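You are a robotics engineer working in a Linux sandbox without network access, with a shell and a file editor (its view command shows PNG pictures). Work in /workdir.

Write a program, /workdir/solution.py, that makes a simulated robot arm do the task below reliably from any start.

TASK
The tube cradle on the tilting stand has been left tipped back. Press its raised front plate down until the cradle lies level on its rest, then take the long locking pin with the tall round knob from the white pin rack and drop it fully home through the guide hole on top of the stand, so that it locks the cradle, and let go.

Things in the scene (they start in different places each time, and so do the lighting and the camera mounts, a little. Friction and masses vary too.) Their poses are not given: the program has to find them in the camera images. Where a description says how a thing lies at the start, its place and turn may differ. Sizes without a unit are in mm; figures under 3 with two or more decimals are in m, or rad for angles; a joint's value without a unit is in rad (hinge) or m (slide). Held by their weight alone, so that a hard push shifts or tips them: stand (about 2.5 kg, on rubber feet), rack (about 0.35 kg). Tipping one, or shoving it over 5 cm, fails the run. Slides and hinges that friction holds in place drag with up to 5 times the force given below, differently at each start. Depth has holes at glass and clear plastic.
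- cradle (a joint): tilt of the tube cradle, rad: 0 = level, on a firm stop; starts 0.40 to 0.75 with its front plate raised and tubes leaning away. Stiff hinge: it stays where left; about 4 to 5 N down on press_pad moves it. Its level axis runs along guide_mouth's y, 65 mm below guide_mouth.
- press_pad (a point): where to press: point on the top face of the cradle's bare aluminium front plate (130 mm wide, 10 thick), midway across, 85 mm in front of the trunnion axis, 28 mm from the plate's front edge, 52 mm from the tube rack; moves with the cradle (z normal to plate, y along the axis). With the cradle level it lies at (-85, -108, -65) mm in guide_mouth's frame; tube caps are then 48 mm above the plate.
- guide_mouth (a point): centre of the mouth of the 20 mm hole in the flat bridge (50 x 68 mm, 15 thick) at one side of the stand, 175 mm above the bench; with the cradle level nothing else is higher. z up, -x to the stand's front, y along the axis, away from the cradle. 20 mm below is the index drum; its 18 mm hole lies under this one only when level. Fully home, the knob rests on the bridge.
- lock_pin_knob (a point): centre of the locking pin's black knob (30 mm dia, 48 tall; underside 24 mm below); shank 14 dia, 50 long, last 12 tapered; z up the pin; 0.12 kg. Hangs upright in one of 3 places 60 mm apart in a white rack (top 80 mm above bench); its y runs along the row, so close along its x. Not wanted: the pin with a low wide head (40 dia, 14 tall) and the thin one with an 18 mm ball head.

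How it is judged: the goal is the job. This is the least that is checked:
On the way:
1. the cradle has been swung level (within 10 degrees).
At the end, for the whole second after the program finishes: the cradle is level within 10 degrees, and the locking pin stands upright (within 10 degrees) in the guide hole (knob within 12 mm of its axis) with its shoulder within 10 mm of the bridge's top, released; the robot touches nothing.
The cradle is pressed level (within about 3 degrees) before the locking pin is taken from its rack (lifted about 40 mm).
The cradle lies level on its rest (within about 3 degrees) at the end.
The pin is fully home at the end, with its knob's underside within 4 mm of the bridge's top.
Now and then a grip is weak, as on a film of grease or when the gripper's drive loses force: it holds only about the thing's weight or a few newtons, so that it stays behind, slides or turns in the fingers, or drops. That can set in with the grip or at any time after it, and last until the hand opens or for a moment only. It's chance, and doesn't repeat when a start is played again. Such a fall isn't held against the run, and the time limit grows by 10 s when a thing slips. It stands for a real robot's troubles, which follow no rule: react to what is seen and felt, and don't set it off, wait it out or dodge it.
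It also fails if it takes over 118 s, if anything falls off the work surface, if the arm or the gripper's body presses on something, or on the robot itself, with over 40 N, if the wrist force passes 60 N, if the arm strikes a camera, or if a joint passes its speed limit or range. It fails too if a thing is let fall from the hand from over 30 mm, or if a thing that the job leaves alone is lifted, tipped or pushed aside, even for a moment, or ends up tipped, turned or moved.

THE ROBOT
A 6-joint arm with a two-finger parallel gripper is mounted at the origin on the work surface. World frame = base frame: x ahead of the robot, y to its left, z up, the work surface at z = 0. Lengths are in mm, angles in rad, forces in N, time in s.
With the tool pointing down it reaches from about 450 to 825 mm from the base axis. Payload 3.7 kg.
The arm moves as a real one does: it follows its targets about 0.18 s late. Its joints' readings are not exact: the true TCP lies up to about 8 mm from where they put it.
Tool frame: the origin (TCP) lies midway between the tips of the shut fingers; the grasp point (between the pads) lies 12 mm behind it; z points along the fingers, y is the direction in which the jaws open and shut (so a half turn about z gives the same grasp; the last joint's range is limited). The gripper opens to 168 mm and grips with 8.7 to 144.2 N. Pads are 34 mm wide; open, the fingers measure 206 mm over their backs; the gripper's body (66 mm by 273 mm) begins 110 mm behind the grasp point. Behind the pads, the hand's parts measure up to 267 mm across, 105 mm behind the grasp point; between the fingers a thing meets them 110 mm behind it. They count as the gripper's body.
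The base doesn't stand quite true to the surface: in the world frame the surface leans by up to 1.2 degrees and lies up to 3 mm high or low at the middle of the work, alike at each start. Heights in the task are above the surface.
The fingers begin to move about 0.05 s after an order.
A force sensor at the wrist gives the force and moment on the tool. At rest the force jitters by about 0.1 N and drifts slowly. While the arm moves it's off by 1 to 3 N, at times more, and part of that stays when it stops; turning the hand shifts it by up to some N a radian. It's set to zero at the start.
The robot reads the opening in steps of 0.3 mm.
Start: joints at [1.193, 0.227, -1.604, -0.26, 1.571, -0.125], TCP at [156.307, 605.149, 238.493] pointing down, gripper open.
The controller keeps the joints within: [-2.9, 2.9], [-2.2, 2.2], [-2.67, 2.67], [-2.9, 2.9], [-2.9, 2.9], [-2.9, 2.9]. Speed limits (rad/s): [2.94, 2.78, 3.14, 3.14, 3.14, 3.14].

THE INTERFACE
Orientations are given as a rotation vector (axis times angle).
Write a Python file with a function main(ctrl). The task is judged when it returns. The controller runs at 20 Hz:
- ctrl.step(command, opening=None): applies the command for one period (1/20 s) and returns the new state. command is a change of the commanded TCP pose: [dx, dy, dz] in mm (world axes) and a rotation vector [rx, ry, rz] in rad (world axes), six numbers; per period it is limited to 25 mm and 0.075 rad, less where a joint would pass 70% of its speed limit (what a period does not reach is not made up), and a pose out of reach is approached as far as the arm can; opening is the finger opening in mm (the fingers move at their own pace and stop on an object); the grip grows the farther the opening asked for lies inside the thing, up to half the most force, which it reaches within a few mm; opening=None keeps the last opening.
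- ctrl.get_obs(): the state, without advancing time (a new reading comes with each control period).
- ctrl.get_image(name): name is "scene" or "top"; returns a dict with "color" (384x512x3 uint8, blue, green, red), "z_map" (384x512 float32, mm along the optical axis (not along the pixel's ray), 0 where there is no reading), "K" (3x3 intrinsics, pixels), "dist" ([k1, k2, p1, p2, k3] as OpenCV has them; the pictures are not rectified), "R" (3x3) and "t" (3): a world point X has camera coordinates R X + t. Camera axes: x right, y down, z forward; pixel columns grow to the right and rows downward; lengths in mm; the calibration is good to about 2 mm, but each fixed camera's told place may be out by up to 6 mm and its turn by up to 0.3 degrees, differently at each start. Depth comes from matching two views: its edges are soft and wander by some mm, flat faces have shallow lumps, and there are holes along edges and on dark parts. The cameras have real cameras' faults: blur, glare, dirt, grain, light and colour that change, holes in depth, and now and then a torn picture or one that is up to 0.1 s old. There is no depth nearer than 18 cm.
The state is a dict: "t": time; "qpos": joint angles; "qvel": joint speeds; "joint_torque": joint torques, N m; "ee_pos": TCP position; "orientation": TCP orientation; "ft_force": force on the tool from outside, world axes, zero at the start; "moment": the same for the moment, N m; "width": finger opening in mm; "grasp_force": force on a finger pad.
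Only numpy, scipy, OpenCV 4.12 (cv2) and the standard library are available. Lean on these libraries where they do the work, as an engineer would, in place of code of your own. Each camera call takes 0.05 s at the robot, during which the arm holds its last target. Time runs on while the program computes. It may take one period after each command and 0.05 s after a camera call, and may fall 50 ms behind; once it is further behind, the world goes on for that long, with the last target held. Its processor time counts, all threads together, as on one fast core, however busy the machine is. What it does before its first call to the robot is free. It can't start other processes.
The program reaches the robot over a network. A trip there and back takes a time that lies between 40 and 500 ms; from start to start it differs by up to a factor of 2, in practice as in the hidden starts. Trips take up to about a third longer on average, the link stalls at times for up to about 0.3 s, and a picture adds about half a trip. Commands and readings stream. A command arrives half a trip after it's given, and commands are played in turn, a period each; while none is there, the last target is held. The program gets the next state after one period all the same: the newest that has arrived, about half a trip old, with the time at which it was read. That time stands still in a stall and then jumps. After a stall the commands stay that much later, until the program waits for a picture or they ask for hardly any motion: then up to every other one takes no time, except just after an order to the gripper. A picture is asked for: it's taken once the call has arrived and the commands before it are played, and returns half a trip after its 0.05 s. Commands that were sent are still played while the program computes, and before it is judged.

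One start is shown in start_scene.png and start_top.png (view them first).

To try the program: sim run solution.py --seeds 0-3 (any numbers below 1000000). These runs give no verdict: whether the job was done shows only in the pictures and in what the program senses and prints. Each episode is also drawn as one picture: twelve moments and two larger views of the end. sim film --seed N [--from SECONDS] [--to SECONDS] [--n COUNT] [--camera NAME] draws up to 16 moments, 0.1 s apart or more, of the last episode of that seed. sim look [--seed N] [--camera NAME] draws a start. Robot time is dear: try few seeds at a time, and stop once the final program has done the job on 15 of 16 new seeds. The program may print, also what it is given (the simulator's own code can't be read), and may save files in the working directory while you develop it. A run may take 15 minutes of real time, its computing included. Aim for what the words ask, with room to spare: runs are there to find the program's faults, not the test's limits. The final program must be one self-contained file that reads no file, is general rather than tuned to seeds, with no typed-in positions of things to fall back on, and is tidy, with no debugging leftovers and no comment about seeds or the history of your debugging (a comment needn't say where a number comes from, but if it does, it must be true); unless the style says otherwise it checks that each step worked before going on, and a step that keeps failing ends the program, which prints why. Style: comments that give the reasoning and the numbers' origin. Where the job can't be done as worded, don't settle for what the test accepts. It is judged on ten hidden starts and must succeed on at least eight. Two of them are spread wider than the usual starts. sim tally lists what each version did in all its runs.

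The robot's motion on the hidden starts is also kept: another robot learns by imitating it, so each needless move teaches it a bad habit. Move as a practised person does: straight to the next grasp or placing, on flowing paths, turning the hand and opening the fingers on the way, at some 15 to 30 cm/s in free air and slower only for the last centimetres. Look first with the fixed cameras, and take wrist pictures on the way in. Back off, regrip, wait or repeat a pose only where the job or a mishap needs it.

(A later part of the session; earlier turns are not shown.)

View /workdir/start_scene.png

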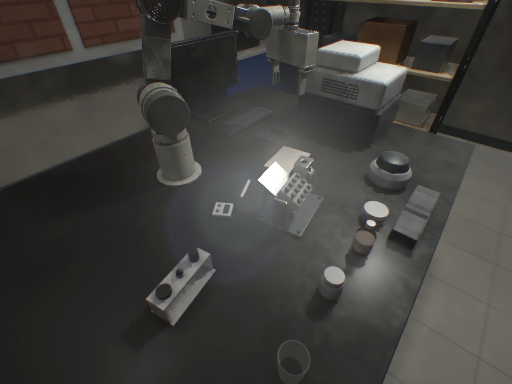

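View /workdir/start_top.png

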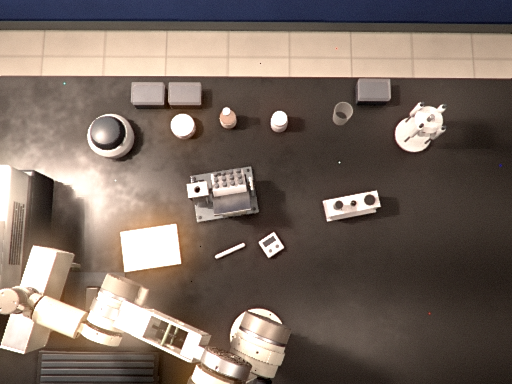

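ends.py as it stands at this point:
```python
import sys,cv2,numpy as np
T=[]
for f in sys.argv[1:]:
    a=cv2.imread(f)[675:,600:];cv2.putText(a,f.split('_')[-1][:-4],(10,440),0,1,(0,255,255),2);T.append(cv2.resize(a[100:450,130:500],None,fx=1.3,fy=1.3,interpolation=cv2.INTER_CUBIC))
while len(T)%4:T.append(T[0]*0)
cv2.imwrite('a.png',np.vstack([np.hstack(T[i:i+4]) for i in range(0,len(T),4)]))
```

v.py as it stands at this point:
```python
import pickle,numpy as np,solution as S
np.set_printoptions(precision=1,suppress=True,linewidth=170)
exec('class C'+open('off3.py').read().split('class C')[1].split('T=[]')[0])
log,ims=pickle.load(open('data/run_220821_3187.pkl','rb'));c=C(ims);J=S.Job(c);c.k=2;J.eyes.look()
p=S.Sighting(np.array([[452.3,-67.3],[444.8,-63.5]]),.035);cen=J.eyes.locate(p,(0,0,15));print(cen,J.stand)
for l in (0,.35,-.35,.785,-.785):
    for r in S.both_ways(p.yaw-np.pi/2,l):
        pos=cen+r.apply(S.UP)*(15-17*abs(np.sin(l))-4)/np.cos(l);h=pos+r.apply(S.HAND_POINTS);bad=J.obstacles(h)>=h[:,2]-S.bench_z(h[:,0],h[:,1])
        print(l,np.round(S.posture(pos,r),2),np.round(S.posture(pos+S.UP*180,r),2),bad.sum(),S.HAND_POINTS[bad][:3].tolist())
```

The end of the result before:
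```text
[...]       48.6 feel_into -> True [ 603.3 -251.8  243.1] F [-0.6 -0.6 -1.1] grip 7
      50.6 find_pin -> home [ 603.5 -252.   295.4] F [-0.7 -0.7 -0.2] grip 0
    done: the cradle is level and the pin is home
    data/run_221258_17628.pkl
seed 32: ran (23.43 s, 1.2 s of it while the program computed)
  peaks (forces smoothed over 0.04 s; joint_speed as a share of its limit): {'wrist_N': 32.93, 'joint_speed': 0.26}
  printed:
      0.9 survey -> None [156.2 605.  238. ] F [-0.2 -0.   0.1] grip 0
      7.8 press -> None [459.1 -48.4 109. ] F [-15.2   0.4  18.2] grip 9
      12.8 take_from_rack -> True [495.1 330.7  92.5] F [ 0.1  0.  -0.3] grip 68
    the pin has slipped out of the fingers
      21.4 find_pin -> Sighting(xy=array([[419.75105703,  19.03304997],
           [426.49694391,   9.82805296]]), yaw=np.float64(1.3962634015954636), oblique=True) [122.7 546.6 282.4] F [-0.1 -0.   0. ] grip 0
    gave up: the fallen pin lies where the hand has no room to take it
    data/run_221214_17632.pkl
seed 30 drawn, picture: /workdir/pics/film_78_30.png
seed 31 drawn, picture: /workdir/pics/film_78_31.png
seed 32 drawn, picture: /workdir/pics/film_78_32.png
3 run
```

```bash
cd /workdir; md5sum solution.py; for r in 500-503 504-507 508-511 512-515; do sim run solution.py --seeds $r; done > final.log; grep -v "printed\|drawn" final.log | sed 's/(forces smoothed.*limit)//'; python3 ends.py $(grep -o '/workdir/pics/film\S*' final.log); sim tally solution.py | tail -30
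```

View /workdir/a.png

```text
5662a5058a0b7b2ac0b4acf95a26fae7  solution.py
seed 500: ran (26.68 s, 0.89 s of it while the program computed)
  peaks : {'wrist_N': 17.61, 'joint_speed': 0.25}
    done: the cradle is level and the pin is home
seed 501: ran (23.67 s, 0.91 s of it while the program computed)
  peaks : {'wrist_N': 13.59, 'joint_speed': 0.23}
    done: the cradle is level and the pin is home
seed 502: ran (25.43 s, 0.51 s of it while the program computed)
  peaks : {'wrist_N': 24.94, 'joint_speed': 0.27}
    done: the cradle is level and the pin is home
seed 503: ran (24.9 s, 1.12 s of it while the program computed)
  peaks : {'wrist_N': 23.91, 'joint_speed': 0.24}
    done: the cradle is level and the pin is home
4 run
seed 504: ran (24.57 s, 0.96 s of it while the program computed)
  peaks : {'wrist_N': 22.16, 'joint_speed': 0.3}
    done: the cradle is level and the pin is home
seed 505: ran (25.1 s, 0.83 s of it while the program computed)
  peaks : {'wrist_N': 26.04, 'joint_speed': 0.29}
    done: the cradle is level and the pin is home
seed 506: ran (23.97 s, 0.71 s of it while the program computed)
  peaks : {'wrist_N': 30.4, 'joint_speed': 0.23}
    done: the cradle is level and the pin is home
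seed 507: ran (25.42 s, 0.7 s of it while the program computed)
  peaks : {'wrist_N': 33.3, 'joint_speed': 0.24}
    done: the cradle is level and the pin is home
4 run
seed 508: ran (22.12 s, 0.31 s of it while the program computed)
  peaks : {'wrist_N': 29.75, 'joint_speed': 0.25}
    done: the cradle is level and the pin is home
seed 509: ran (25.05 s, 0.32 s of it while the program computed)
  peaks : {'wrist_N': 28.02, 'joint_speed': 0.3}
    done: the cradle is level and the pin is home
seed 510: ran (23.69 s, 0.51 s of it while the program computed)
  peaks : {'wrist_N': 26.64, 'joint_speed': 0.22}
    done: the cradle is level and the pin is home
seed 511: ran (22.23 s, 0.44 s of it while the program computed)
  peaks : {'wrist_N': 17.37, 'joint_speed': 0.27}
    done: the cradle is level and the pin is home
4 run
seed 512: ran (22.42 s, 0.47 s of it while the program computed)
  peaks : {'wrist_N': 28.3, 'joint_speed': 0.23}
    done: the cradle is level and the pin is home
seed 513: ran (24.24 s, 0.92 s of it while the program computed)
  peaks : {'wrist_N': 22.94, 'joint_speed': 0.24}
    done: the cradle is level and the pin is home
seed 514: ran (22.62 s, 0.81 s of it while the program computed)
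  peaks : {'wrist_N': 19.48, 'joint_speed': 0.25}
    done: the cradle is level and the pin is home
seed 515: ran (24.58 s, 1.29 s of it while the program computed)
  peaks : {'wrist_N': 26.37, 'joint_speed': 0.29}
    done: the cradle is level and the pin is home
4 run
versions 1-3: 15 runs
version 4, dev.py: 4 runs, on seeds 0-3; peak wrist force 62 N, highest fall 0 mm, largest shift of a thing to be left alone 2 mm
version 5, probe.py: 8 runs, on seeds 2-9; peak wrist force 42 N, highest fall 0 mm, largest shift of a thing to be left alone 2 mm
version 6, drop.py: 4 runs, on seeds 10-13; peak wrist force 52 N, highest fall 192 mm, largest shift of a thing to be left alone 3 mm
version 7, t_drop.py: 4 runs, on seeds 10-13; peak wrist force 61 N, highest fall 178 mm, largest shift of a thing to be left alone 3 mm
version 8, t_stay.py: 1 runs, on seeds 14; peak wrist force 24 N, highest fall 0 mm, largest shift of a thing to be left alone 1 mm
version 9, t_miss.py: 2 runs, on seeds 15-16; peak wrist force 60 N, highest fall 0 mm, largest shift of a thing to be left alone 0 mm
version 10, t_miss.py: 2 runs, on seeds 15-16; peak wrist force 25 N, highest fall 9 mm, largest shift of a thing to be left alone 0 mm
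version 11, t_drop.py: 3 runs, on seeds 12-14; peak wrist force 31 N, highest fall 181 mm, largest shift of a thing to be left alone 16 mm
version 12, cap2.py: 24 runs, on seeds 100-123; peak wrist force 0 N, highest fall 0 mm, largest shift of a thing to be left alone 0 mm
version 13, solution.py: 8 runs, on seeds 112-115,120-123; peak wrist force 36 N, highest fall 11 mm, largest shift of a thing to be left alone 4 mm
version 14, t_drop.py: 3 runs, on seeds 30-32; peak wrist force 33 N, highest fall 148 mm, largest shift of a thing to be left alone 2 mm
version 15, solution.py as it stands: 16 runs, on seeds 500-515; peak wrist force 33 N, highest fall 11 mm, largest shift of a thing to be left alone 9 mm
```

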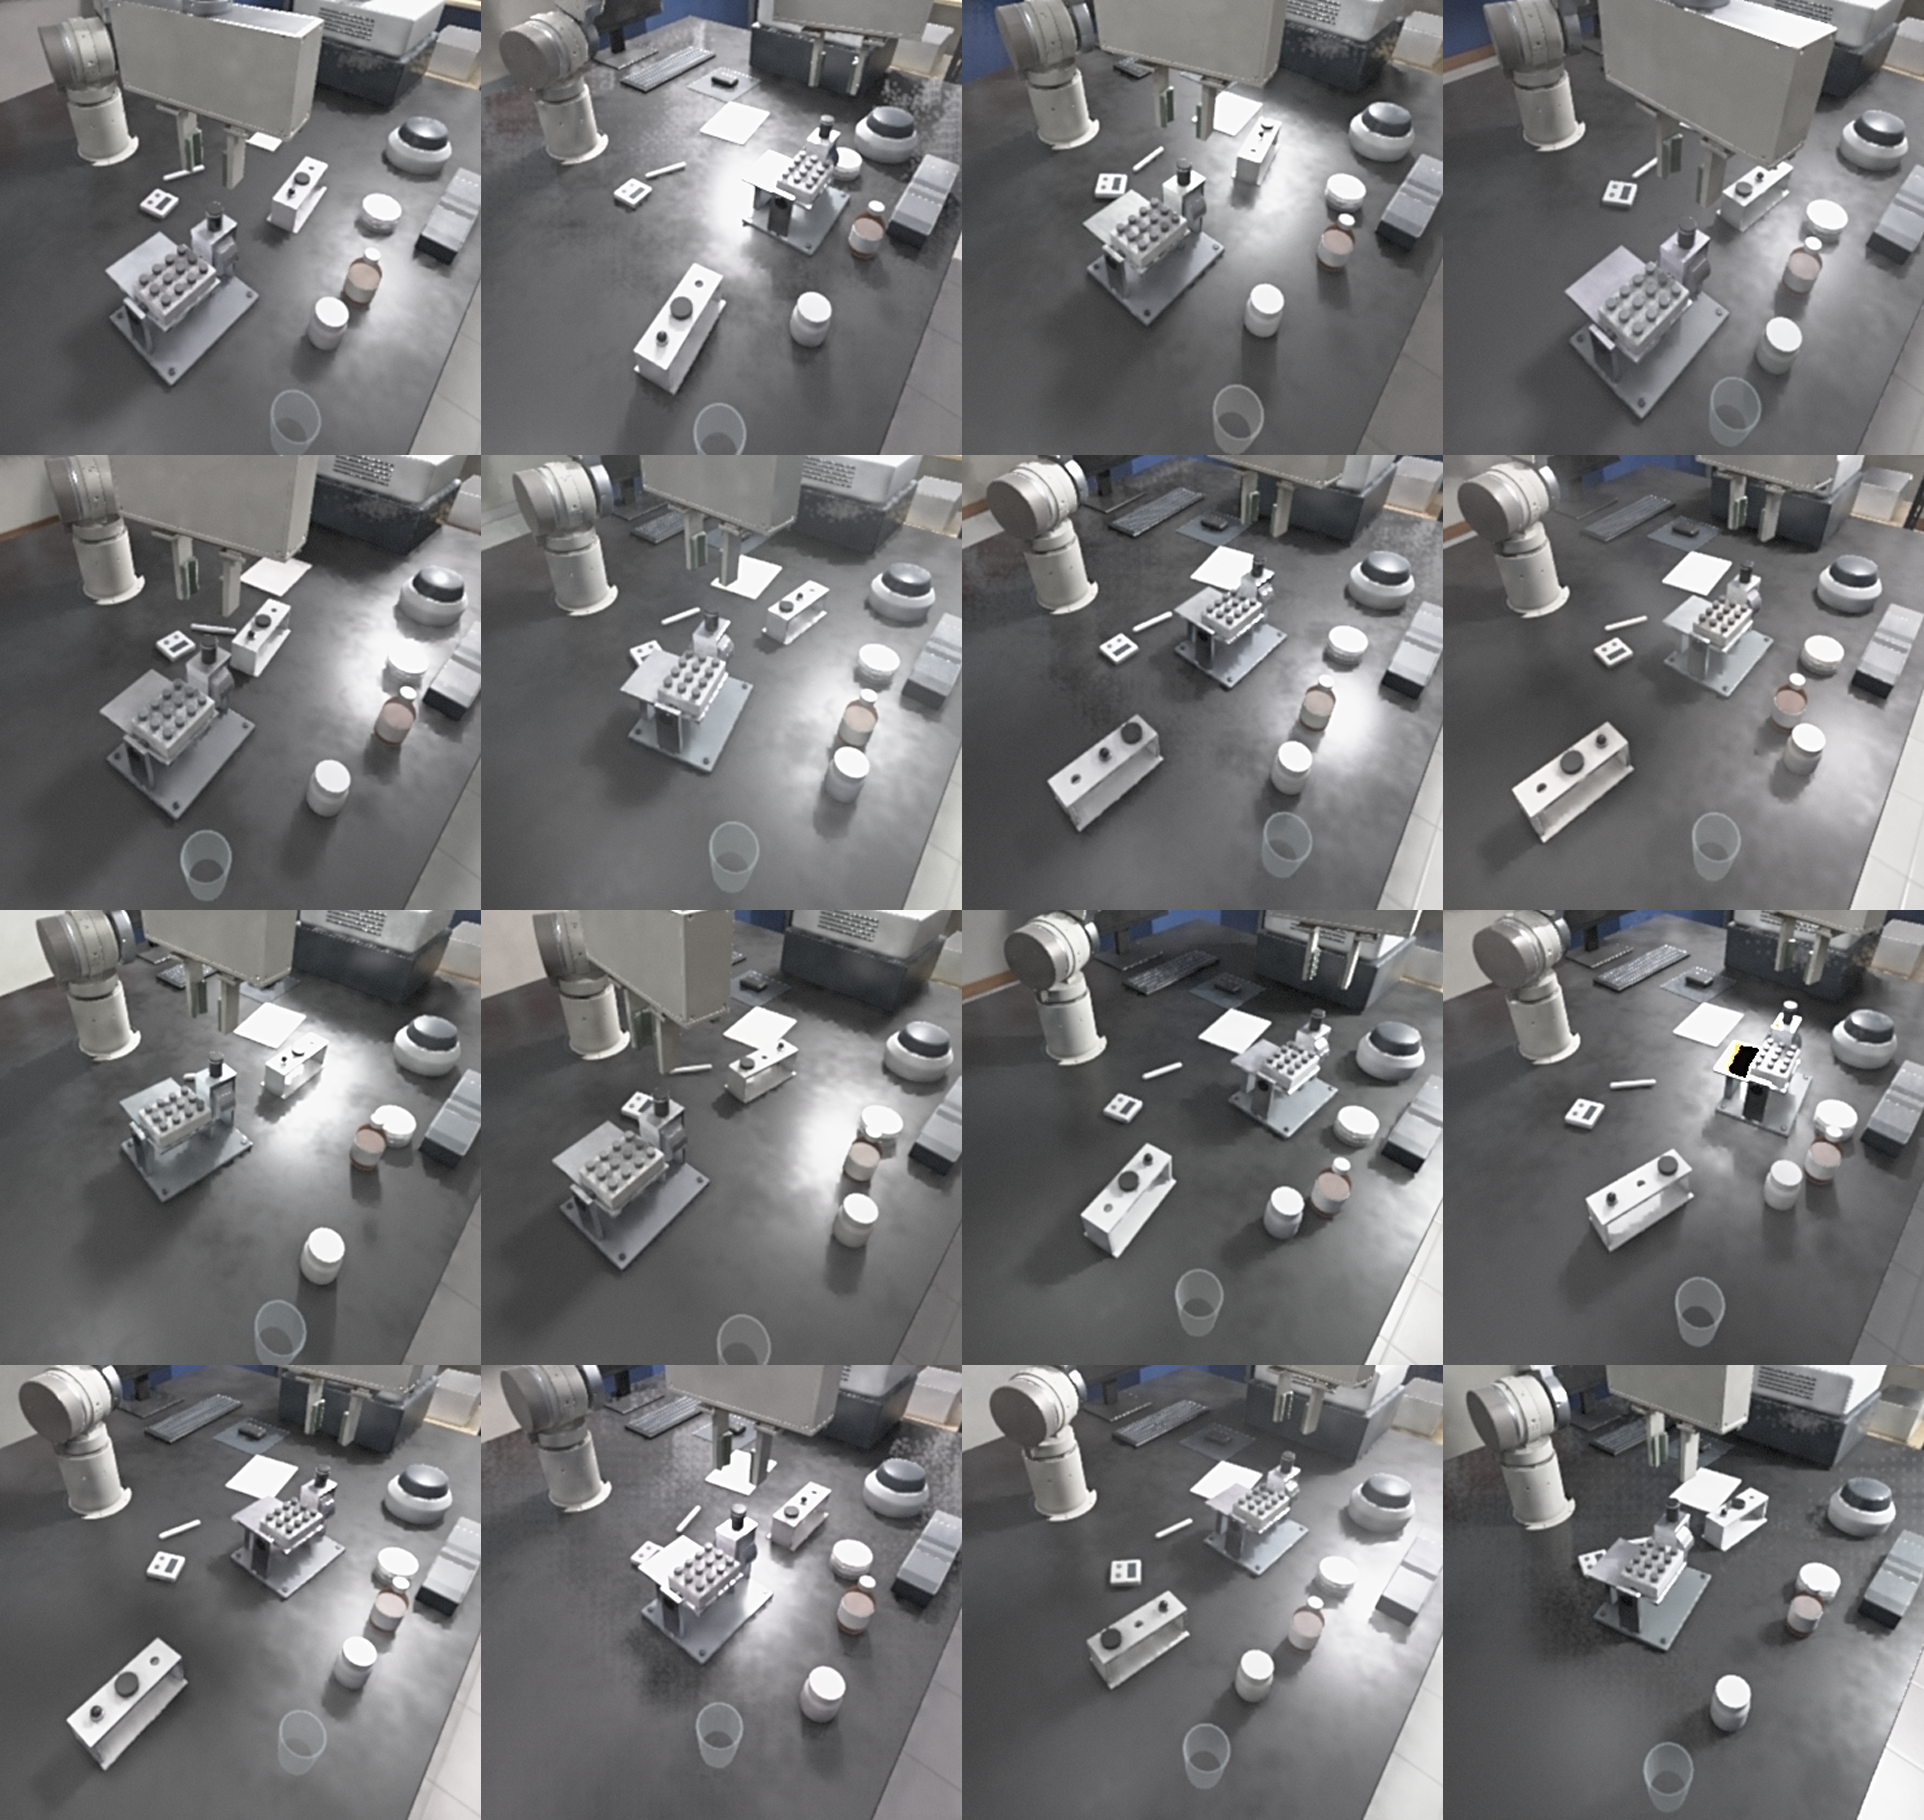

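```bash
cd /workdir; for s in $(seq 500 515); do sim film --seed $s --n 2 --camera top; done > films.log; head -3 films.log; python3 -c "
import cv2;print(cv2.imread(open('films.log').read().split()[1]).shape)"
```

```text
picture: /workdir/pics/part_3_500.png
picture: /workdir/pics/part_4_501.png
picture: /workdir/pics/part_5_502.png
(450, 1200, 3)
```

```bash
cd /workdir; cat > v.py <<'E'
import cv2,numpy as np
T=[]
for f in open('films.log').read().split()[1::2]:
    a=cv2.imread(f,0);p,q=a[:,:600],a[:,600:]
    c=np.dstack([q,q,p])[100:300,150:500].copy();cv2.putText(c,f[-7:-4],(5,195),0,.6,(0,255,255),1);T.append(cv2.resize(c,None,fx=1.4,fy=1.4,interpolation=cv2.INTER_CUBIC))
cv2.imwrite('a.png',np.vstack([np.hstack(T[i:i+4]) for i in range(0,16,4)]))
E
python3 v.py
```

View /workdir/a.png

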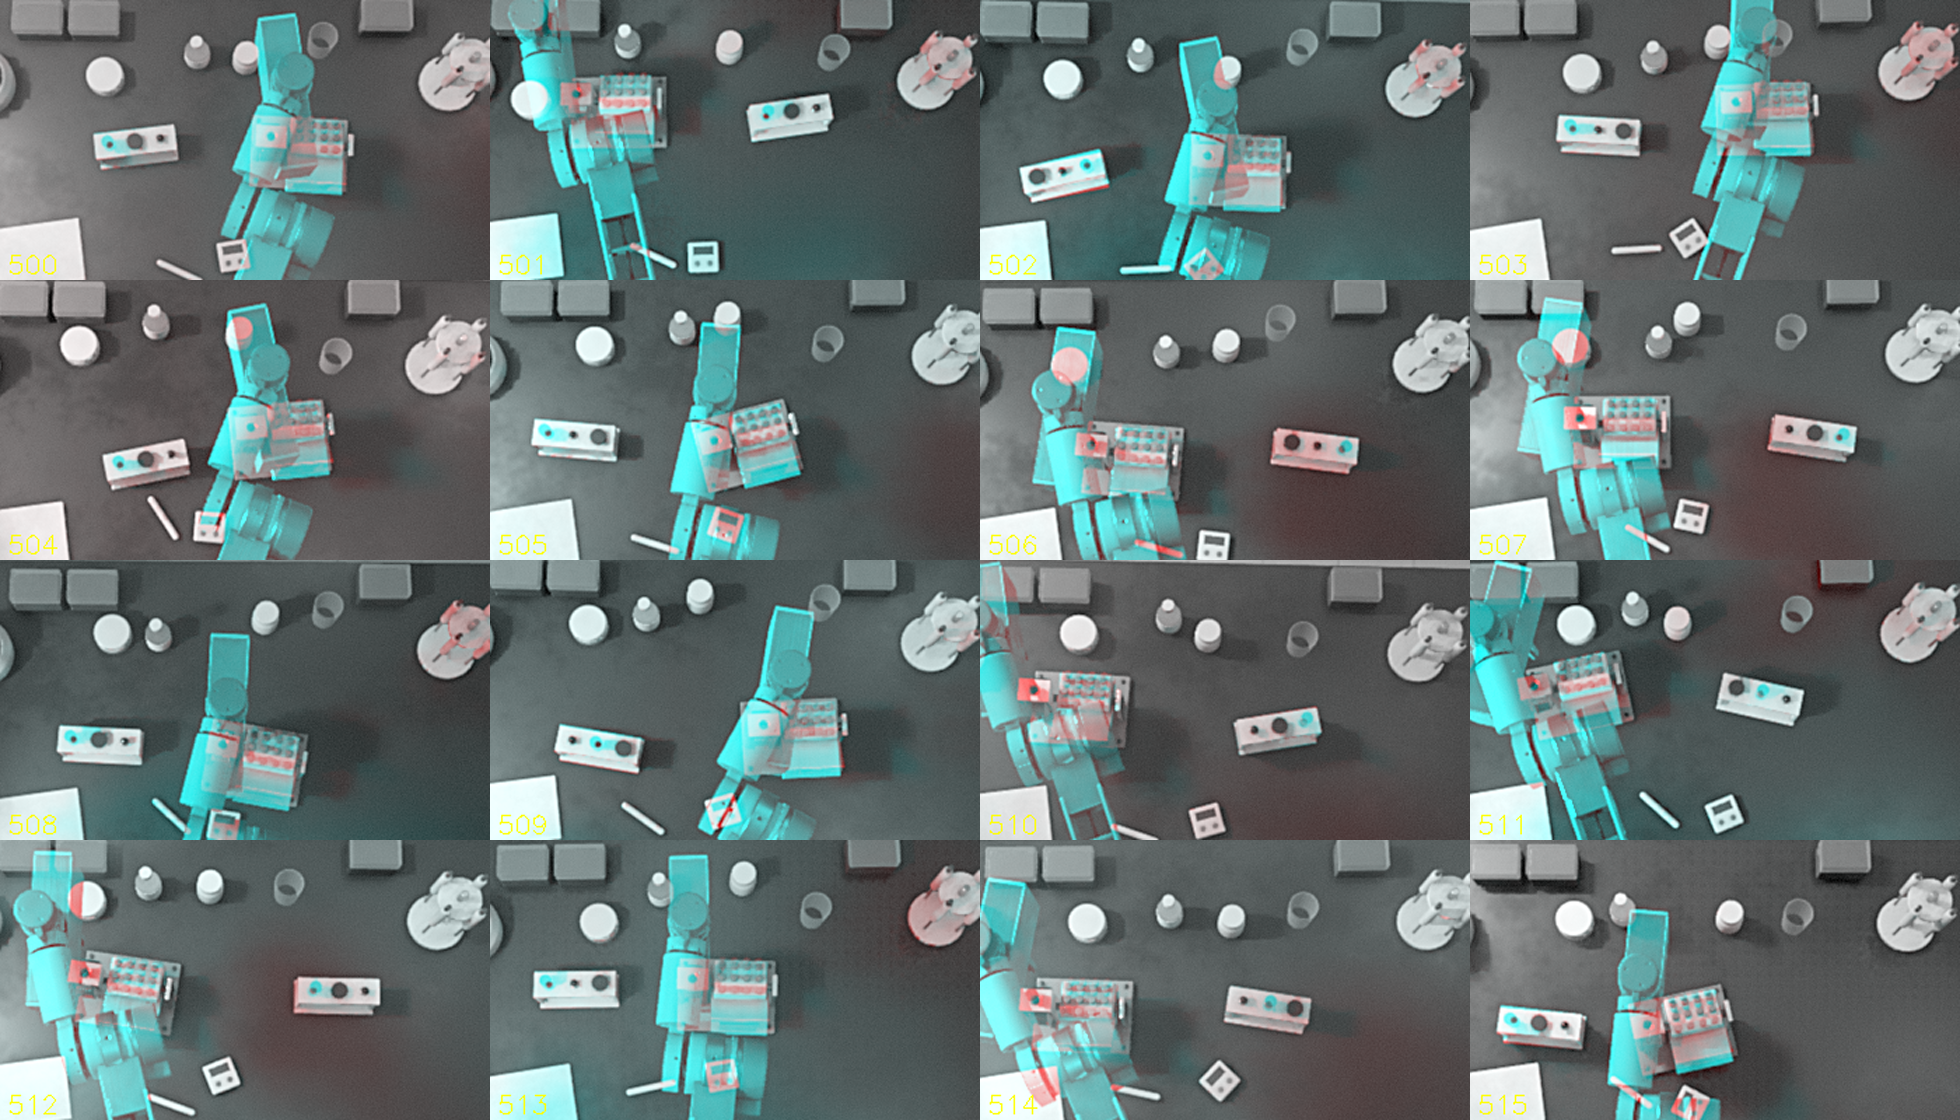

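```bash
cd /workdir && cat solution.py
```

```bash
cd /workdir && cat mk.py lg.py gf.py ed.py; sim tally | tail -30
```

```text
"""Press the tube cradle level, then lock it with the tall-knobbed pin.

Plan
  1. Look once with both fixed cameras. Depth finds the stand and the rack roughly; wire models
     fitted to the colour pictures' edges then place them within a few mm in each camera.
  2. Press the front plate down along its arc with the shut fingers until the stop is felt.
  3. Take the pin by its knob, carry it over, feel its tip into the hole and lower it into the drum.
  4. Let it drop the last 18 mm, withdraw and check in a picture that it is home.
If the pin slips, it is looked for and taken again, from the rack or lying on the bench.

The cameras' told poses and the arm's own reading can together be 20 mm out, while the hole leaves
the pin 3 mm of play. So the gripper's body serves as a calibration target: it is fitted in the same
cameras just before the grasp and just before the insertion, and what a camera misplaces the hand
by is taken off the things it sees.

Units: mm, rad, N, s. "Height" means above the bench; z is the robot's own coordinate.
"""
import itertools
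from dataclasses import dataclass

import cv2
import numpy as np
from scipy import ndimage, optimize
from scipy.spatial.transform import Rotation

# ---- Sizes: from the task's text unless marked "measured" (in rectified camera pictures) ----
# Stand frame: origin on the bench under the guide hole, axes as guide_mouth's.
MOUTH_H, AXIS_H = 175.0, 110.0
PAD_Y, PLATE_REACH, PLATE_HALF = -108.0, 113.0, 65.0
BASE_PLATE = (-90, 90, -198, 36, 14)        # x0, x1, y0, y1, height of its top; measured
# The level stand as blocks of that form, each overriding those before: its surroundings, base,
# front plate, uprights, drum, tubes, bridge. Partly measured.
STAND_BLOCKS = ((-120, 115, -225, 60, 0), BASE_PLATE, (-PLATE_REACH, 36, -173, -43, AXIS_H),
                (-27, 27, -195, 0, 135), (-46, 46, -24, 24, 155), (-36, 36, -173, -43, 158),
                (-26, 26, -35, 35, MOUTH_H))
# Rack frame: origin on the bench under the middle place, y along the row.
RACK_H, PLACES = 80.0, (-60.0, 0.0, 60.0)
RACK_TOP = (-30, 30, -96, 96, RACK_H)       # measured
KNOB_R, KNOB_H, SHANK_R, SHANK = 15.0, 48.0, 7.0, 50.0
HEADS = {"lock": (KNOB_R, 0, KNOB_H), "wide": (20, 0, 14), "ball": (8, 9, 12)}  # radius, from, to
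# Tool frame. The body's 66 x 273 section is given; where it begins and ends is measured.
BODY = ((-33, -136.5, -261), (33, 136.5, -131.5))
CAP_R, CAP_Z = 30.3, -375.0                 # the round cap on top of the wrist; measured
FINGER_T = 19.0                             # (206 - 168) / 2

# The arm's links, fitted to its reported joint angles and TCP poses.
SHOULDER_Z, SIDE_OFFSET, WRIST_LINK, TOOL_LENGTH = 309.6, 78.0, 230.2, 313.4
ELBOW_SPAN = (175.0, 640.0)     # shoulder to joint 4: 20 mm inside what the elbow's range allows
ROLL_LIMIT = 2.78               # joint 6 ends at 2.9

# ---- Motion and grip ----
DT = 0.05
SPEED, ACCEL = 280.0, 700.0         # a brisk hand's pace, reached in 0.4 s
TURN_RATE = 0.7     # tilting the hand can turn the elbow 2 to 3 times as fast; its limit is 3.14
LAG = 0.9           # from a command to the reading of its effect: 0.6 to 0.9 s were measured
UP = np.array([0.0, 0.0, 1.0])
GRIP_H = 14.0       # fingertips above the knob's underside: puts the grasp point mid-knob
OPEN, NEARLY_SHUT = 60.0, 44.0      # 15 and 7 mm clear on each side of the knob
# Openings asked for on the 30 mm knob. FIRM gives the full 72 N. LIGHT gives about 12 N (measured):
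# ample for a 1.2 N pin, and it lets the pin give way a little when the hole guides it.
FIRM, LIGHT = 26.0, 29.4
SOUND_GRIP = 55.0   # a FIRM grip that reads less is a weak one
# The tip's depth in the hole at release: 12 mm into the drum, so it can only drop home. Driving
# the knob onto the bridge instead would overload the wrist if the pin had slid in the fingers.
RELEASE_DEPTH = 32.0
LEAN = np.pi / 4    # hand's lean for a lying pin: half of the quarter turn that stands it upright


class Failure(Exception):
    """A step that cannot be completed; the message says why."""


def bench_z(x, y):
    """z of the bench as the arm reads it.

    The base's lean is the same at each start. This plane was calibrated by touch, on the level
    cradle at places all over the bench, and fits them within 0.4 mm. The cameras give the height
    to only 3 mm, too little to meet a firm stop gently over a slow link.
    """
    return -3.95 - 0.0172 * (x - 600.0) - 0.001 * y


def place(points, x, y, yaw):
    """World coordinates of points given in the frame of a thing standing on the bench."""
    c, s = np.cos(yaw), np.sin(yaw)
    p = np.asarray(points, float) @ [[c, s, 0], [-s, c, 0], [0, 0, 1]] + [x, y, 0.0]
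    p[..., 2] += bench_z(p[..., 0], p[..., 1])
    return p


def unit(v):
    return v / np.linalg.norm(v)


def heading(yaw):
    return np.array([np.cos(yaw), np.sin(yaw), 0.0])


def azimuth(v):
    return np.arctan2(v[1], v[0])


# ======================================== Wire models ========================================
# A model is an array of short straight pieces, shape (n, 2, 3).

def outline(corners, closed=True, piece=25.0):
    corners = np.asarray(corners, float)
    if closed:
        corners = np.vstack([corners, corners[0]])
    sides = np.diff(corners, axis=0)
    counts = np.maximum(1, np.rint(np.linalg.norm(sides, axis=1) / piece)).astype(int)
    steps = np.repeat(sides / counts[:, None], counts, axis=0)
    ends = corners[0] + np.cumsum(steps, axis=0)
    return np.stack([ends - steps, ends], axis=1)


def rectangle(x0, x1, y0, y1, z, piece=25.0):
    return outline([(x0, y0, z), (x1, y0, z), (x1, y1, z), (x0, y1, z)], piece=piece)


def arc_points(radius, angles, z):
    return np.c_[radius * np.cos(angles), radius * np.sin(angles), np.full(len(angles), z)]


def box_edges(eye, low, high):
    """The edges of a box that can be seen from eye (all in the box's frame)."""
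    bounds = np.array([low, high], float)
    edges = []
    for (u, v), i, j in itertools.product(((0, 1), (1, 2), (2, 0)), (0, 1), (0, 1)):
        if (eye[u] > bounds[i, u]) == i or (eye[v] > bounds[j, v]) == j:
            ends = bounds.copy()
            ends[:, u], ends[:, v] = bounds[i, u], bounds[j, v]
            edges.append(outline(ends, closed=False))
    return np.concatenate(edges)


def cylinder_edges(eye, foot, radius, start, end, axis=UP):
    """Silhouette of a cylinder: the near half of its farther end, the far half of its nearer."""
    to_eye = eye - foot
    if to_eye @ axis < 0:
        start, end = end, start
    near = unit(to_eye - axis * (to_eye @ axis))
    half = arc_points(radius, np.linspace(-np.pi / 2, np.pi / 2, 5), 0.0)[:, :2]
    half = half @ [near, np.cross(axis, near)]
    return outline(np.vstack([axis * start + half, axis * end - half]), piece=20.0) + foot


def lying_pin_edges(eye, centre, yaw):
    """The pin on its side, with its knob's centre given and its tip towards yaw."""
    axis, half = heading(yaw), KNOB_H / 2
    return np.concatenate([cylinder_edges(eye, centre, KNOB_R, -half, half, axis),
                           cylinder_edges(eye, centre, SHANK_R, half, half + SHANK - 8, axis)])


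STAND_FIXED = np.concatenate([
    rectangle(-25, 25, -34, 34, MOUTH_H, piece=17.0),
    outline(arc_points(10.5, np.arange(8) * np.pi / 4, MOUTH_H)),   # octagon as large as the hole
    rectangle(*BASE_PLATE)])


def stand_edges(tilt):
    """Bridge, hole, base and the front plate's free part (from the tube rack outwards)."""
    plate = [(-r * np.cos(tilt), PAD_Y + side * PLATE_HALF, AXIS_H + r * np.sin(tilt))
             for r, side in ((35, 1), (PLATE_REACH, 1), (PLATE_REACH, -1), (35, -1))]
    return np.concatenate([STAND_FIXED, outline(plate, closed=False)])


def rack_edges(eye, x, y, yaw, heads):
    feet = place([(0, s, RACK_H) for s in PLACES], x, y, yaw)
    return np.concatenate([place(rectangle(*RACK_TOP), x, y, yaw)] + [
        cylinder_edges(eye, foot, *HEADS[head]) for foot, head in zip(feet, heads)])


# ========================================== Seeing ==========================================

NO_SHIFT = np.zeros((1, 3))
SHARP = 1.15        # see View.sharpness; right fits measured about 1.25 to 2


def shift_grid(reach, step, axes=np.eye(3)[:2]):
    ticks = np.arange(-reach, reach + step / 2, step)
    return np.array(list(itertools.product(ticks, ticks))) @ axes


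def polish(score, start, step=1.5):
    """Climb to the nearest peak of score; the parameters must be scaled like millimetres."""
    start = np.asarray(start, float)
    simplex = np.vstack([start, start + step * np.eye(len(start))])
    return optimize.minimize(lambda p: -score(p), start, method="Nelder-Mead", options={
        "initial_simplex": simplex, "xatol": 0.2, "fatol": 2.0}).x


class View:
    """One undistorted picture with its camera and the robot's state at the time."""

    def __init__(self, image, state):
        self.state = state
        self.K, self.R, self.t = (np.asarray(image[k], float) for k in "KRt")
        self.eye = -self.R.T @ self.t
        maps = cv2.initUndistortRectifyMap(self.K, np.asarray(image["dist"], float), None, self.K,
                                           image["z_map"].shape[::-1], cv2.CV_32FC1)
        self.depth = cv2.remap(image["z_map"], *maps, cv2.INTER_NEAREST)
        grey = cv2.cvtColor(image["color"], cv2.COLOR_BGR2GRAY).astype(np.float32)
        self.grey = cv2.GaussianBlur(cv2.remap(grey, *maps, cv2.INTER_CUBIC), (0, 0), 0.7)
        self.gradient = np.dstack([cv2.Sobel(self.grey, cv2.CV_32F, 1, 0, scale=1 / 8),
                                   cv2.Sobel(self.grey, cv2.CV_32F, 0, 1, scale=1 / 8)])

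    def project(self, points):
        p = points @ (self.K @ self.R).T + self.K @ self.t
        return p[..., :2] / p[..., 2:]

    def read(self, picture, points, order=1):
        pixels = self.project(points)
        return ndimage.map_coordinates(picture, [pixels[..., 1], pixels[..., 0]], order=order)

    def across(self, point):
        """Two unit vectors square to the line of sight, the first of them horizontal."""
        ray = unit(point - self.eye)
        level = unit(np.cross(ray, UP))
        return np.array([level, np.cross(ray, level)])

    def edge_score(self, edges, shifts=NO_SHIFT):
        """How well a wire model lies on the picture's edges, for each shift of the model.

        Each piece scores the root of the mean gradient across it, so that many faint edges
        outvote one glaring one and hidden pieces do no harm.
        """
        ends = self.project(edges[None] + shifts[:, None, None])
        along = ends[:, :, 1] - ends[:, :, 0]
        pixels = ends[:, :, :1] + along[:, :, None] * np.linspace(0.1, 0.9, 5)[:, None]
        lookup = pixels.reshape(len(shifts), -1, 2).astype(np.float32)
        g = cv2.remap(self.gradient, lookup, None, cv2.INTER_LINEAR).reshape(pixels.shape).mean(2)
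        length = np.linalg.norm(along, axis=-1) + 1e-6
        contrast = (g[..., 0] * along[..., 1] - g[..., 1] * along[..., 0]) / length
        return (np.sqrt(abs(contrast) + 2.0) * np.minimum(length, 8.0)).sum(1)

    def best_shift(self, edges, shifts):
        scores = self.edge_score(edges, shifts)
        return scores.max(), shifts[scores.argmax()]

    def sharpness(self, edges):
        """A model's score over that of the same model 10 mm off: about 1 if nothing is there."""
        ring = arc_points(10.0, np.arange(12) * np.pi / 6, 0.0)[:, :2]
        beside = self.edge_score(edges, ring @ self.across(edges.mean((0, 1))))
        return self.edge_score(edges)[0] / beside.mean()

    def shine(self, centre, yaw, shifts):
        """How much a lying pin's middle line outshines its flanks, for each shift of the pin."""
        axis = heading(yaw)
        flank = 9.0 * unit(np.cross(axis, centre - self.eye))
        # 14 points on the steel shank, and 5 on the duller knob.
        middle = centre + axis * np.r_[np.linspace(27, 68, 14), np.linspace(-15, 20, 5)][:, None]
        left, mid, right = (self.read(self.grey, shifts[:, None] + middle + side * flank).mean(1)
                            for side in (-1, 0, 1))
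        return mid - (left + right) / 2

    def heights(self):
        """The depth readings as (x, y, height), taken from the bench as this camera sees it."""
        rows, cols = np.nonzero(self.depth > 0)
        rays = np.c_[cols, rows, np.ones(len(rows))] @ np.linalg.inv(self.K).T
        p = (rays * self.depth[rows, cols, None] - self.t) @ self.R
        p[:, 2] -= bench_z(p[:, 0], p[:, 1])
        bare = (abs(p[:, 0] - 575) < 275) & (abs(p[:, 1]) < 450) & (abs(p[:, 2]) < 35)
        if bare.any():
            p[:, 2] -= np.median(p[bare, 2])
        return p

    def hand_error(self):
        """Where this camera sees the hand minus where the arm says it is; None if it is unclear."""
        R = Rotation.from_rotvec(self.state["orientation"]).as_matrix()
        tcp = self.state["ee_pos"]
        edges = box_edges(R.T @ (self.eye - tcp), *BODY) @ R.T + tcp
        if unit(self.eye - tcp)[2] > 0.8:
            # From overhead the wrist hides much of the body, but shows its own round cap. That is
            # counted three times, to weigh as much as the body's longer edges.
            cap = outline(arc_points(CAP_R, np.arange(16) * np.pi / 8, CAP_Z)) @ R.T + tcp
            edges = np.concatenate([edges, cap, cap, cap])
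        axes, error = self.across(edges.mean((0, 1))), np.zeros(3)
        for reach, step in ((22.0, 2.0), (2.0, 0.4)):
            _, error = self.best_shift(edges, error + shift_grid(reach, step, axes))
        return error if self.sharpness(edges + error) > SHARP else None

    def sees_knob(self, point):
        """Whether the knob fills a point on its axis, judged by the depth there.

        Its surface measured 5 to 30 mm nearer than such a point; the background 24 mm or more
        farther.
        """
        depths = self.read(self.depth, point + shift_grid(6.0, 2.0, self.across(point)), order=0)
        beyond = depths[depths > 0] - (self.R @ point + self.t)[2]
        return len(beyond) > 0 and -36.0 < np.median(beyond) < 9.0


CELL, MAP_ORIGIN, MAP_SHAPE = 10.0, np.array([250.0, -700.0]), (75, 141)    # spans the reach


def map_cells(points):
    """Height-map cells of points; those beyond the map fall on its border."""
    cells = np.rint((points[:, :2] - MAP_ORIGIN) / CELL).astype(int)
    return tuple(np.clip(cells, 0, np.array(MAP_SHAPE) - 1).T)


def height_map(views):
    """Heights from the first view, its holes (glare, dark parts) filled from the other."""
    heights = np.full(MAP_SHAPE, np.nan, np.float32)
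    for view in views:
        points = view.heights()
        cells = np.ravel_multi_index(map_cells(points), MAP_SHAPE)
        total, count = (np.bincount(cells, weights, heights.size).reshape(MAP_SHAPE)
                        for weights in (points[:, 2], None))
        fill = np.isnan(heights) & (count > 0)
        heights[fill] = total[fill] / count[fill]
< truncated lines 313-746 >
...ured near the base, where the arm is
        # stiffest), and is felt only after LAG. So creep at a pace set by the gap that will be left
        # once the commands under way have been played, down to 0.6 mm/s: 20 N in one LAG.
        felt, on_rest = [], False
        while not (jammed or on_rest) and arm.pos[2] > level[2] - 8.0:
            gap = arm.state["ee_pos"][2] - level[2]
            under_way = arm.sent[-round(LAG / DT)][2] - arm.pos[2]
            arm.step(arm.pos - UP * DT * np.clip(0.6 + 2.0 * (gap - under_way), 0.6, 3.0))
            felt.append(arm.push)
            # The rest shows as a step above the hinge's steady drag. 2.5 mm here is 1.5 degrees.
            on_rest = gap < 2.5 and arm.push > np.median(felt[-25:]) + 3.0
            jammed = arm.push > 35.0
        too_low = arm.state["ee_pos"][2] < level[2] - 2.5
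        arm.step(arm.pos + UP * 3.0)            # unload at once
        if too_low or not on_rest:
            arm.follow(line(arm.pos, arm.pos + UP * 100.0), start_speed=60.0)
            raise Failure("the cradle's rest was not felt at the level height")

    def take_from_rack(self):
        arm, eyes = self.arm, self.eyes
        local = (0, self.slot, RACK_H + GRIP_H)
        # Pause with the tips 15 mm over the knob, to calibrate where it matters.
        hover = eyes.locate(self.rack, local) + UP * (KNOB_H - GRIP_H + 15.0)
        clear = self.over_stand(0.0)
        # Coming from the plate, the fingers open only once they are above the tubes.
        arm.follow(arch(arm.pos, hover, clear + 45.0, max(0.0, clear - 20.0 - arm.pos[2]), 10.0),
                   within_roll(hover, arm.nearest(both_ways(self.rack.yaw))), turn=(0.15, 0.9),
                   opening=lambda point: OPEN if point[2] > clear else None, start_speed=60.0)
        arm.wait(0.15)
        grasp = eyes.aim(self.rack, local)
        arm.follow(line(arm.pos, grasp + UP * 40.0, grasp), limit=lambda z: 110.0,
                   opening=lambda point: NEARLY_SHUT if point[2] < grasp[2] + 10.0 else None)
        self.tip = np.array([0.0, 0.0, GRIP_H + SHANK])
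        return arm.grip()

    def insert(self):
        """Carry the pin to the guide hole, lower it in and let go; False if it is lost first."""
        arm, eyes = self.arm, self.eyes
        mouth = eyes.locate(self.stand, (0, 0, MOUTH_H))
        rot = self.upright(mouth)
        # The tip waits 30 mm over the mouth: a pin that has slid in the fingers still clears it.
        hover = mouth - rot.apply(self.tip) + UP * 30.0
        # A pin in the rack must rise by its shank's length; a lying one must clear all, then turn.
        rise = max(SHANK + 10.0, self.over_stand(-40.0) - arm.pos[2])
        grips = []

        def lost():
            grips.append(arm.state["grasp_force"])
            return not arm.holding

        if arm.follow(arch(arm.pos, hover, hover[2] + 15.0, rise, 2.0), rot, turn=(0.2, 0.95),
                      stop=lost) or arm.wait(0.15, until=lost):
            return False
        mouth = eyes.aim(self.stand, (0, 0, MOUTH_H))
        arm.step()      # a fresh reading of the grip
        # After a weak grip the tip may hang lower than it should, so feel for it from higher up.
        margin = 2.0 if min(*grips, arm.state["grasp_force"]) > SOUND_GRIP else 25.0
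        # The taper finds the hole from about 6 mm. After a miss, try that far round the first aim,
        # first across the jaws, which is where a pin can sit off-centre or askew.
        jaw = unit(rot.apply([0, 1, 0]) * [1, 1, 0])
        across = np.cross(UP, jaw)
        for offset in (0 * jaw, 7 * across, -7 * across, 7 * jaw, -7 * jaw, 14 * across,
                       -14 * across):
            if arm.holding and self.feel_into(mouth + offset, margin):
                release = mouth + offset - rot.apply(self.tip) - UP * RELEASE_DEPTH
                # Keep the fingers off the bridge, even if a miss has pushed the pin up the pads.
                release[2] = max(release[2], mouth[2] + 15.0)
                arm.follow(line(arm.pos, release), limit=lambda z: 60.0, start_speed=10.0)
                arm.wait(0.15)      # lets the lagging arm arrive
                arm.wait(0.2, OPEN)
                return True
            if not arm.holding:
                return False
            print("the pin's tip met the bridge: trying beside that spot")
            margin = 2.0
        raise Failure("the pin does not go into the guide hole; it is still in the hand")

    def upright(self, mouth):
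        """The hand's orientation that holds the pin upright over the hole."""
        arm = self.arm
        pin = unit(arm.rot.apply(self.tip))
        if pin[2] < -0.9:
            # Not turning the hand lets aiming errors at the rack and at the hole cancel.
            return within_roll(mouth, arm.rot)
        # A pin picked up lying: tip it down, with the hand leaning sideways as seen from the base,
        # where it costs the least reach.
        tipped = Rotation.align_vectors(-UP, pin)[0] * arm.rot
        swing = azimuth(mouth) - azimuth(tipped.apply([0, 1, 0]))
        return Rotation.from_rotvec(UP * ((swing + np.pi / 2) % np.pi - np.pi / 2)) * tipped

    def feel_into(self, aim, margin):
        """Feel the tip past a point of the bridge's top, slowly from margin above it.

        Returns False if it is blocked there, with the tip lifted clear again.
        """
        arm = self.arm
        level = aim - arm.rot.apply(self.tip)       # the TCP when the tip is at that point
        free = arm.push
        # A grip that is already weak must not be eased further.
        ease = LIGHT if arm.state["grasp_force"] > SOUND_GRIP else None

        def blocked():
            return arm.push - free > 5.0            # moving alone shifts the reading by up to 3 N

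        def inside():
            return arm.state["ee_pos"][2] < level[2] - 3.0

        # A blocked pin wedges between the pads and the force grows by about 5 N/mm (measured):
        # 8 mm/s keeps it under 40 N for the LAG that passes before it is felt.
        path = line(arm.pos, level + UP * (margin + 3.0), level - UP * 16.0)
        arm.follow(path, opening=lambda _: ease, stop=lambda: blocked() or inside(),
                   limit=lambda z: np.clip(8.0 + 8.0 * (z - level[2] - margin), 8.0, 90.0))
        if inside():
            return True
        # The tip stands on the bridge, which tells how far down the pin really hangs.
        touch = np.r_[arm.pos[:2], arm.state["ee_pos"][2]]
        self.tip = self.tip + arm.rot.inv().apply(UP * min(0.0, level[2] - touch[2]))
        arm.step(touch)                             # unload at once
        arm.follow(line(touch, touch + UP * 8.0), start_speed=60.0)
        arm.wait(LAG)                               # until the readings show it free
        return False

    def upright_pin(self, scene):
        """Where the oblique view shows the pin standing: "home", "high", "rack" or None."""
        # A pin that is home ends 48 mm over the bridge; one stuck on the drum about 25 mm higher.
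        for where, thing, local in (("high", self.stand, (0, 0, MOUTH_H + 70.0)),
                                    ("home", self.stand, (0, 0, MOUTH_H + 36.0)),
                                    ("rack", self.rack, (0, self.slot, RACK_H + 36.0))):
            if scene.sees_knob(thing.points(local)[1]):
                return where
        return None

    def stand_aside(self, spot):
        """Take the arm out of both cameras' sight of a spot."""
        arm = self.arm
        # The oblique camera stands on the right, so the arm goes left, at most as far as it began.
        yaw = min(azimuth(spot) + 1.1, 1.35)
        aside = heading(yaw) * 560.0 + UP * self.over_stand(110.0)
        arm.follow(arch(arm.pos, aside, aside[2], max(0.0, self.over_stand(30.0) - arm.pos[2])),
                   arm.nearest(both_ways(yaw)), turn=(0.2, 1.0))
        arm.wait(0.15)

    def obstacles(self, points):
        """Height of what stood at each point before the pin fell."""
        heights = self.heights[map_cells(points + self.eyes.errors[0])]
        heights = np.where(heights > 16.0, heights, 0.0)    # 4 times the depth's noise
        # Depth blurs the stand and shows its cradle tipped, so the stand is taken from its sizes.
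        origin = self.eyes.locate(self.stand, (0, 0, 0))
        x, y, _ = Rotation.from_euler("z", -self.stand.yaw).apply(points - origin).T
        for x0, x1, y0, y1, height in STAND_BLOCKS:
            heights[(x > x0) & (x < x1) & (y > y0) & (y < y1)] = height
        return heights

    def lying_grasp(self, centre, yaw, lean, room=0.0):
        """(TCP, orientation) for a knob lying with the tip towards yaw; None if it can't be had."""
        rots = both_ways(yaw - np.pi / 2, lean)
        # The pads' lowest corner stays 4 mm above the bench.
        height = 17.0 * abs(np.sin(lean)) + 4.0
        pos = centre + rots[0].apply(UP) * (KNOB_R - height) / np.cos(lean)
        rots = [rot for rot in rots if reachable(pos, rot) and reachable(pos + UP * 180.0, rot)]
        if not rots:
            return None
        hand = pos + rots[0].apply(HAND_POINTS)
        hand = (hand + shift_grid(room + 2.0, room + 2.0)[:, None]).reshape(-1, 3)
        free = self.obstacles(hand) < hand[:, 2] - bench_z(hand[:, 0], hand[:, 1])
        return (pos, self.arm.nearest(rots)) if free.all() else None

    def lies_free(self, centre, yaw):
        """Whether a pin there lies flat, square to the arm, with room for the leaning hand."""
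        shank = centre + heading(yaw) * np.linspace(0, KNOB_H / 2 + SHANK + 10.0, 8)[:, None]
        return (abs(np.cos(yaw - azimuth(centre))) < 0.6 and not self.obstacles(shank).any()
                and self.lying_grasp(centre, yaw, LEAN, room=10.0) is not None)

    def set_down(self, pos, rot):
        """Come down on a pose at the bench from above everything else."""
        arm = self.arm
        top = self.over_stand(30.0)
        rise, drop = max(0.0, top - 15.0 - arm.pos[2]), top - 15.0 - pos[2]
        way = np.linalg.norm((pos - arm.pos)[:2]) + rise + drop
        free = arm.push
        if arm.follow(arch(arm.pos, pos, top + 30.0, rise, drop), rot,
                      turn=(rise / way * 0.8, 1.0 - drop / way * 0.8),
                      limit=lambda z: np.interp(z - pos[2], [0, 30, 120], [10, 50, SPEED]),
                      stop=lambda: arm.push - free > 12.0):
            arm.follow(line(arm.pos, np.r_[arm.pos[:2], top]), start_speed=200.0)
            raise Failure("the hand met something on its way down to the bench")

    def take_lying(self, pin):
        """Grip the lying pin with the hand leaning over its knob, ready to be tipped upright.

        Where it has no room for that, the pin is first moved to the nearest spot that has.
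        """
        arm = self.arm
        centre, yaw = self.eyes.locate(pin, (0, 0, KNOB_R)), pin.yaw
        if not self.lies_free(centre, yaw):
            leans = [lean for lean in sorted(np.linspace(-LEAN, LEAN, 13), key=abs)
                     if self.lying_grasp(centre, yaw, lean, room=3.0)]
            spots = [(place((0, 0, KNOB_R), *(heading(a) * r)[:2], 0.0), a + side * np.pi / 2)
                     for r in (530.0, 580.0, 630.0) for a in np.arange(-0.8, 0.81, 0.08)
                     for side in (1, -1)]
            spots.sort(key=lambda spot: np.linalg.norm(spot[0] - centre))
            spot = leans and next((spot for spot in spots if self.lies_free(*spot)
                                   and self.lying_grasp(*spot, leans[0], room=20.0)), None)
            if not spot:
                raise Failure("the fallen pin lies where the hand has no room to take it")
            self.set_down(*self.lying_grasp(centre, yaw, leans[0]))
            if not arm.grip():
                return False
            pos, _ = self.lying_grasp(*spot, leans[0])
            self.set_down(pos + UP * 1.5, Rotation.from_euler("z", spot[1] - yaw) * arm.rot)
            if not arm.holding:
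                return False
            # Swing the opened fingers round the knob, lifted by what their corners dip.
            centre, yaw = spot
            arm.wait(0.3, OPEN)
            pos, rot = self.lying_grasp(centre, yaw, LEAN)
            arm.follow(line(arm.pos, (arm.pos + pos) / 2 + UP * 6.0, pos), rot)
        else:
            self.set_down(*self.lying_grasp(centre, yaw, LEAN))
        # The pin is nearly balanced on its knob, and gripping may tip the shank down to the bench,
        # 10 mm lower at the tip. Halfway between, the taper can find the hole either way.
        tip = centre + heading(yaw) * (KNOB_H / 2 + SHANK) - UP * 5.0
        self.tip = arm.rot.inv().apply(tip - arm.pos)
        return arm.grip()

    def find_pin(self):
        """With the hand open and raised: where the pin stands, or its Sighting if it lies."""
        spot = self.arm.state["ee_pos"]
        # A standing pin shows from where the hand is, unless the picture is torn.
        for _ in range(2):
            found = self.upright_pin(self.eyes.take("scene"))
            if found:
                return found
        self.stand_aside(spot)
        last = None
        for _ in range(8):      # a fallen pin rolls for a while: wait until two sightings agree
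            views = self.eyes.look(calibrate=False)
            found = self.upright_pin(views[1])
            if found:
                return found
            found = find_lying_pin(views, self.first_views, self.eyes.errors, spot,
                                   lambda points: self.obstacles(points) > 40.0)
            if found and last and np.linalg.norm(found.xy[0] - last.xy[0]) < 6.0:
                return found
            last = found
        raise Failure("the pin is not home, nor in the rack, nor to be seen at rest on the bench")

    def run(self):
        arm = self.arm
        self.press(self.tilt)
        pin = "rack"
        for _ in range(5):
            if pin == "high":
                print("the pin stands on the drum: pressing the cradle again, so that it drops in")
                self.press(0.15)
            elif not ((self.take_from_rack() if pin == "rack" else self.take_lying(pin))
                      and self.insert()):
                print("the pin has slipped out of the fingers")
            # Withdraw until the fingers are well clear of a seated knob, also in the oblique view.
            clear = np.r_[arm.pos[:2], max(arm.pos[2], self.over_stand(125.0))]
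            arm.follow(line(arm.pos, clear),
                       opening=lambda point: OPEN if point[2] > self.over_stand(0.0) else None)
            pin = self.find_pin()
            if pin == "home":
                return
        raise Failure("the pin is still not home after five tries")


def main(ctrl):
    try:
        Job(ctrl).run()
        print("done: the cradle is level and the pin is home")
    except Failure as failure:
        print("gave up:", failure)
```

```text
import sys
s=open('solution.py').read();rec=open('rec.txt').read()
trace='''
def _tr(cls,name):
    f=getattr(cls,name)
    def g(self,*a,**k):
        r=f(self,*a,**k);st=(self if cls is Arm else self.arm).state
        print('  %.1f %s -> %s'%(st['t'],name,r),st['ee_pos'].round(1),'F',st['ft_force'].round(1),'grip %.0f'%st['grasp_force']);return r
    setattr(cls,name,g)
for n in 'survey press take_from_rack take_lying feel_into find_pin set_down'.split(): _tr(Job,n)
'''
inj=lambda cond:'''
_step=Arm.step;_st=dict(on=0,p0=None)
def step(self,pos=None,rot=None,opening=None):
    if _st['on']==0 and self.state['grasp_force']>55 and _st['p0'] is None: _st['p0']=self.pos.copy()
    if _st['on']==0 and _st['p0'] is not None and (%s): _st['on']=1;opening=31.5
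    _step(self,pos,rot,opening)
Arm.step=step
'''%cond
M=dict(dev='',stay=inj("self.pos[2]>_st['p0'][2]+5"),
 drop=inj("np.linalg.norm((self.pos-_st['p0'])[:2])>%s"%(sys.argv[1] if len(sys.argv)>1 else 90)),
 miss='''
_lower=Job.feel_into
Job.feel_into=lambda self,m,o:_lower(self,m+[0,11,0],o)
''')
for k,v in M.items(): open('t_%s.py'%k,'w').write(s+v+trace+rec)
import pickle,sys,numpy as np
np.set_printoptions(precision=1,suppress=True,linewidth=170)
log,ims=pickle.load(open(sys.argv[1],'rb'))
p=ims[0][2]['ee_pos'].copy()
a,b,st=[int(x) for x in sys.argv[2:5]]
P=p+np.cumsum([l[0][:3] for l in log],0)
for i in list(range(len(log)))[a:b or None:st]:
    c,op,o=log[i];print(i,'%.2f'%o['t'],P[i],o['ee_pos'],o['ft_force'],op,'%.1f %.1f'%(o['width'],o['grasp_force']))
import pickle,sys,numpy as np
for f in sys.argv[1:]:
    log,ims=pickle.load(open(f,'rb'));last=-9;op=None;s=f+' '
    for c,o_,o in log:
        if o_ is not None and o_!=op: op=o_; s+='<%s> '%round(op,1)
        if o['width']>20 and abs(o['grasp_force']-last)>3: last=o['grasp_force'];s+='%.1f:%.0f '%(o['t'],last)
    print(s)
s=open('solution.py').read()
def rep(a,b):
    global s
    assert s.count(a)==1,(a,s.count(a)); s=s.replace(a,b)
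def between(a,b,new):
    global s
    i=s.index(a);j=s.index(b,i) if b else len(s);s=s[:i]+new+s[j:]
def save(): open('solution.py','w').write(s)
versions 1-3: 15 runs
version 4, dev.py: 4 runs, on seeds 0-3; peak wrist force 62 N, highest fall 0 mm, largest shift of a thing to be left alone 2 mm
version 5, probe.py: 8 runs, on seeds 2-9; peak wrist force 42 N, highest fall 0 mm, largest shift of a thing to be left alone 2 mm
version 6, drop.py: 4 runs, on seeds 10-13; peak wrist force 52 N, highest fall 192 mm, largest shift of a thing to be left alone 3 mm
version 7, t_drop.py: 4 runs, on seeds 10-13; peak wrist force 61 N, highest fall 178 mm, largest shift of a thing to be left alone 3 mm
version 8, t_stay.py: 1 runs, on seeds 14; peak wrist force 24 N, highest fall 0 mm, largest shift of a thing to be left alone 1 mm
version 9, t_miss.py: 2 runs, on seeds 15-16; peak wrist force 60 N, highest fall 0 mm, largest shift of a thing to be left alone 0 mm
version 10, t_miss.py: 2 runs, on seeds 15-16; peak wrist force 25 N, highest fall 9 mm, largest shift of a thing to be left alone 0 mm
version 11, t_drop.py: 3 runs, on seeds 12-14; peak wrist force 31 N, highest fall 181 mm, largest shift of a thing to be left alone 16 mm
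version 12, cap2.py: 24 runs, on seeds 100-123; peak wrist force 0 N, highest fall 0 mm, largest shift of a thing to be left alone 0 mm
version 13, solution.py: 8 runs, on seeds 112-115,120-123; peak wrist force 36 N, highest fall 11 mm, largest shift of a thing to be left alone 4 mm
version 14, t_drop.py: 3 runs, on seeds 30-32; peak wrist force 33 N, highest fall 148 mm, largest shift of a thing to be left alone 2 mm
version 15, solution.py as it stands: 16 runs, on seeds 500-515; peak wrist force 33 N, highest fall 11 mm, largest shift of a thing to be left alone 9 mm
```

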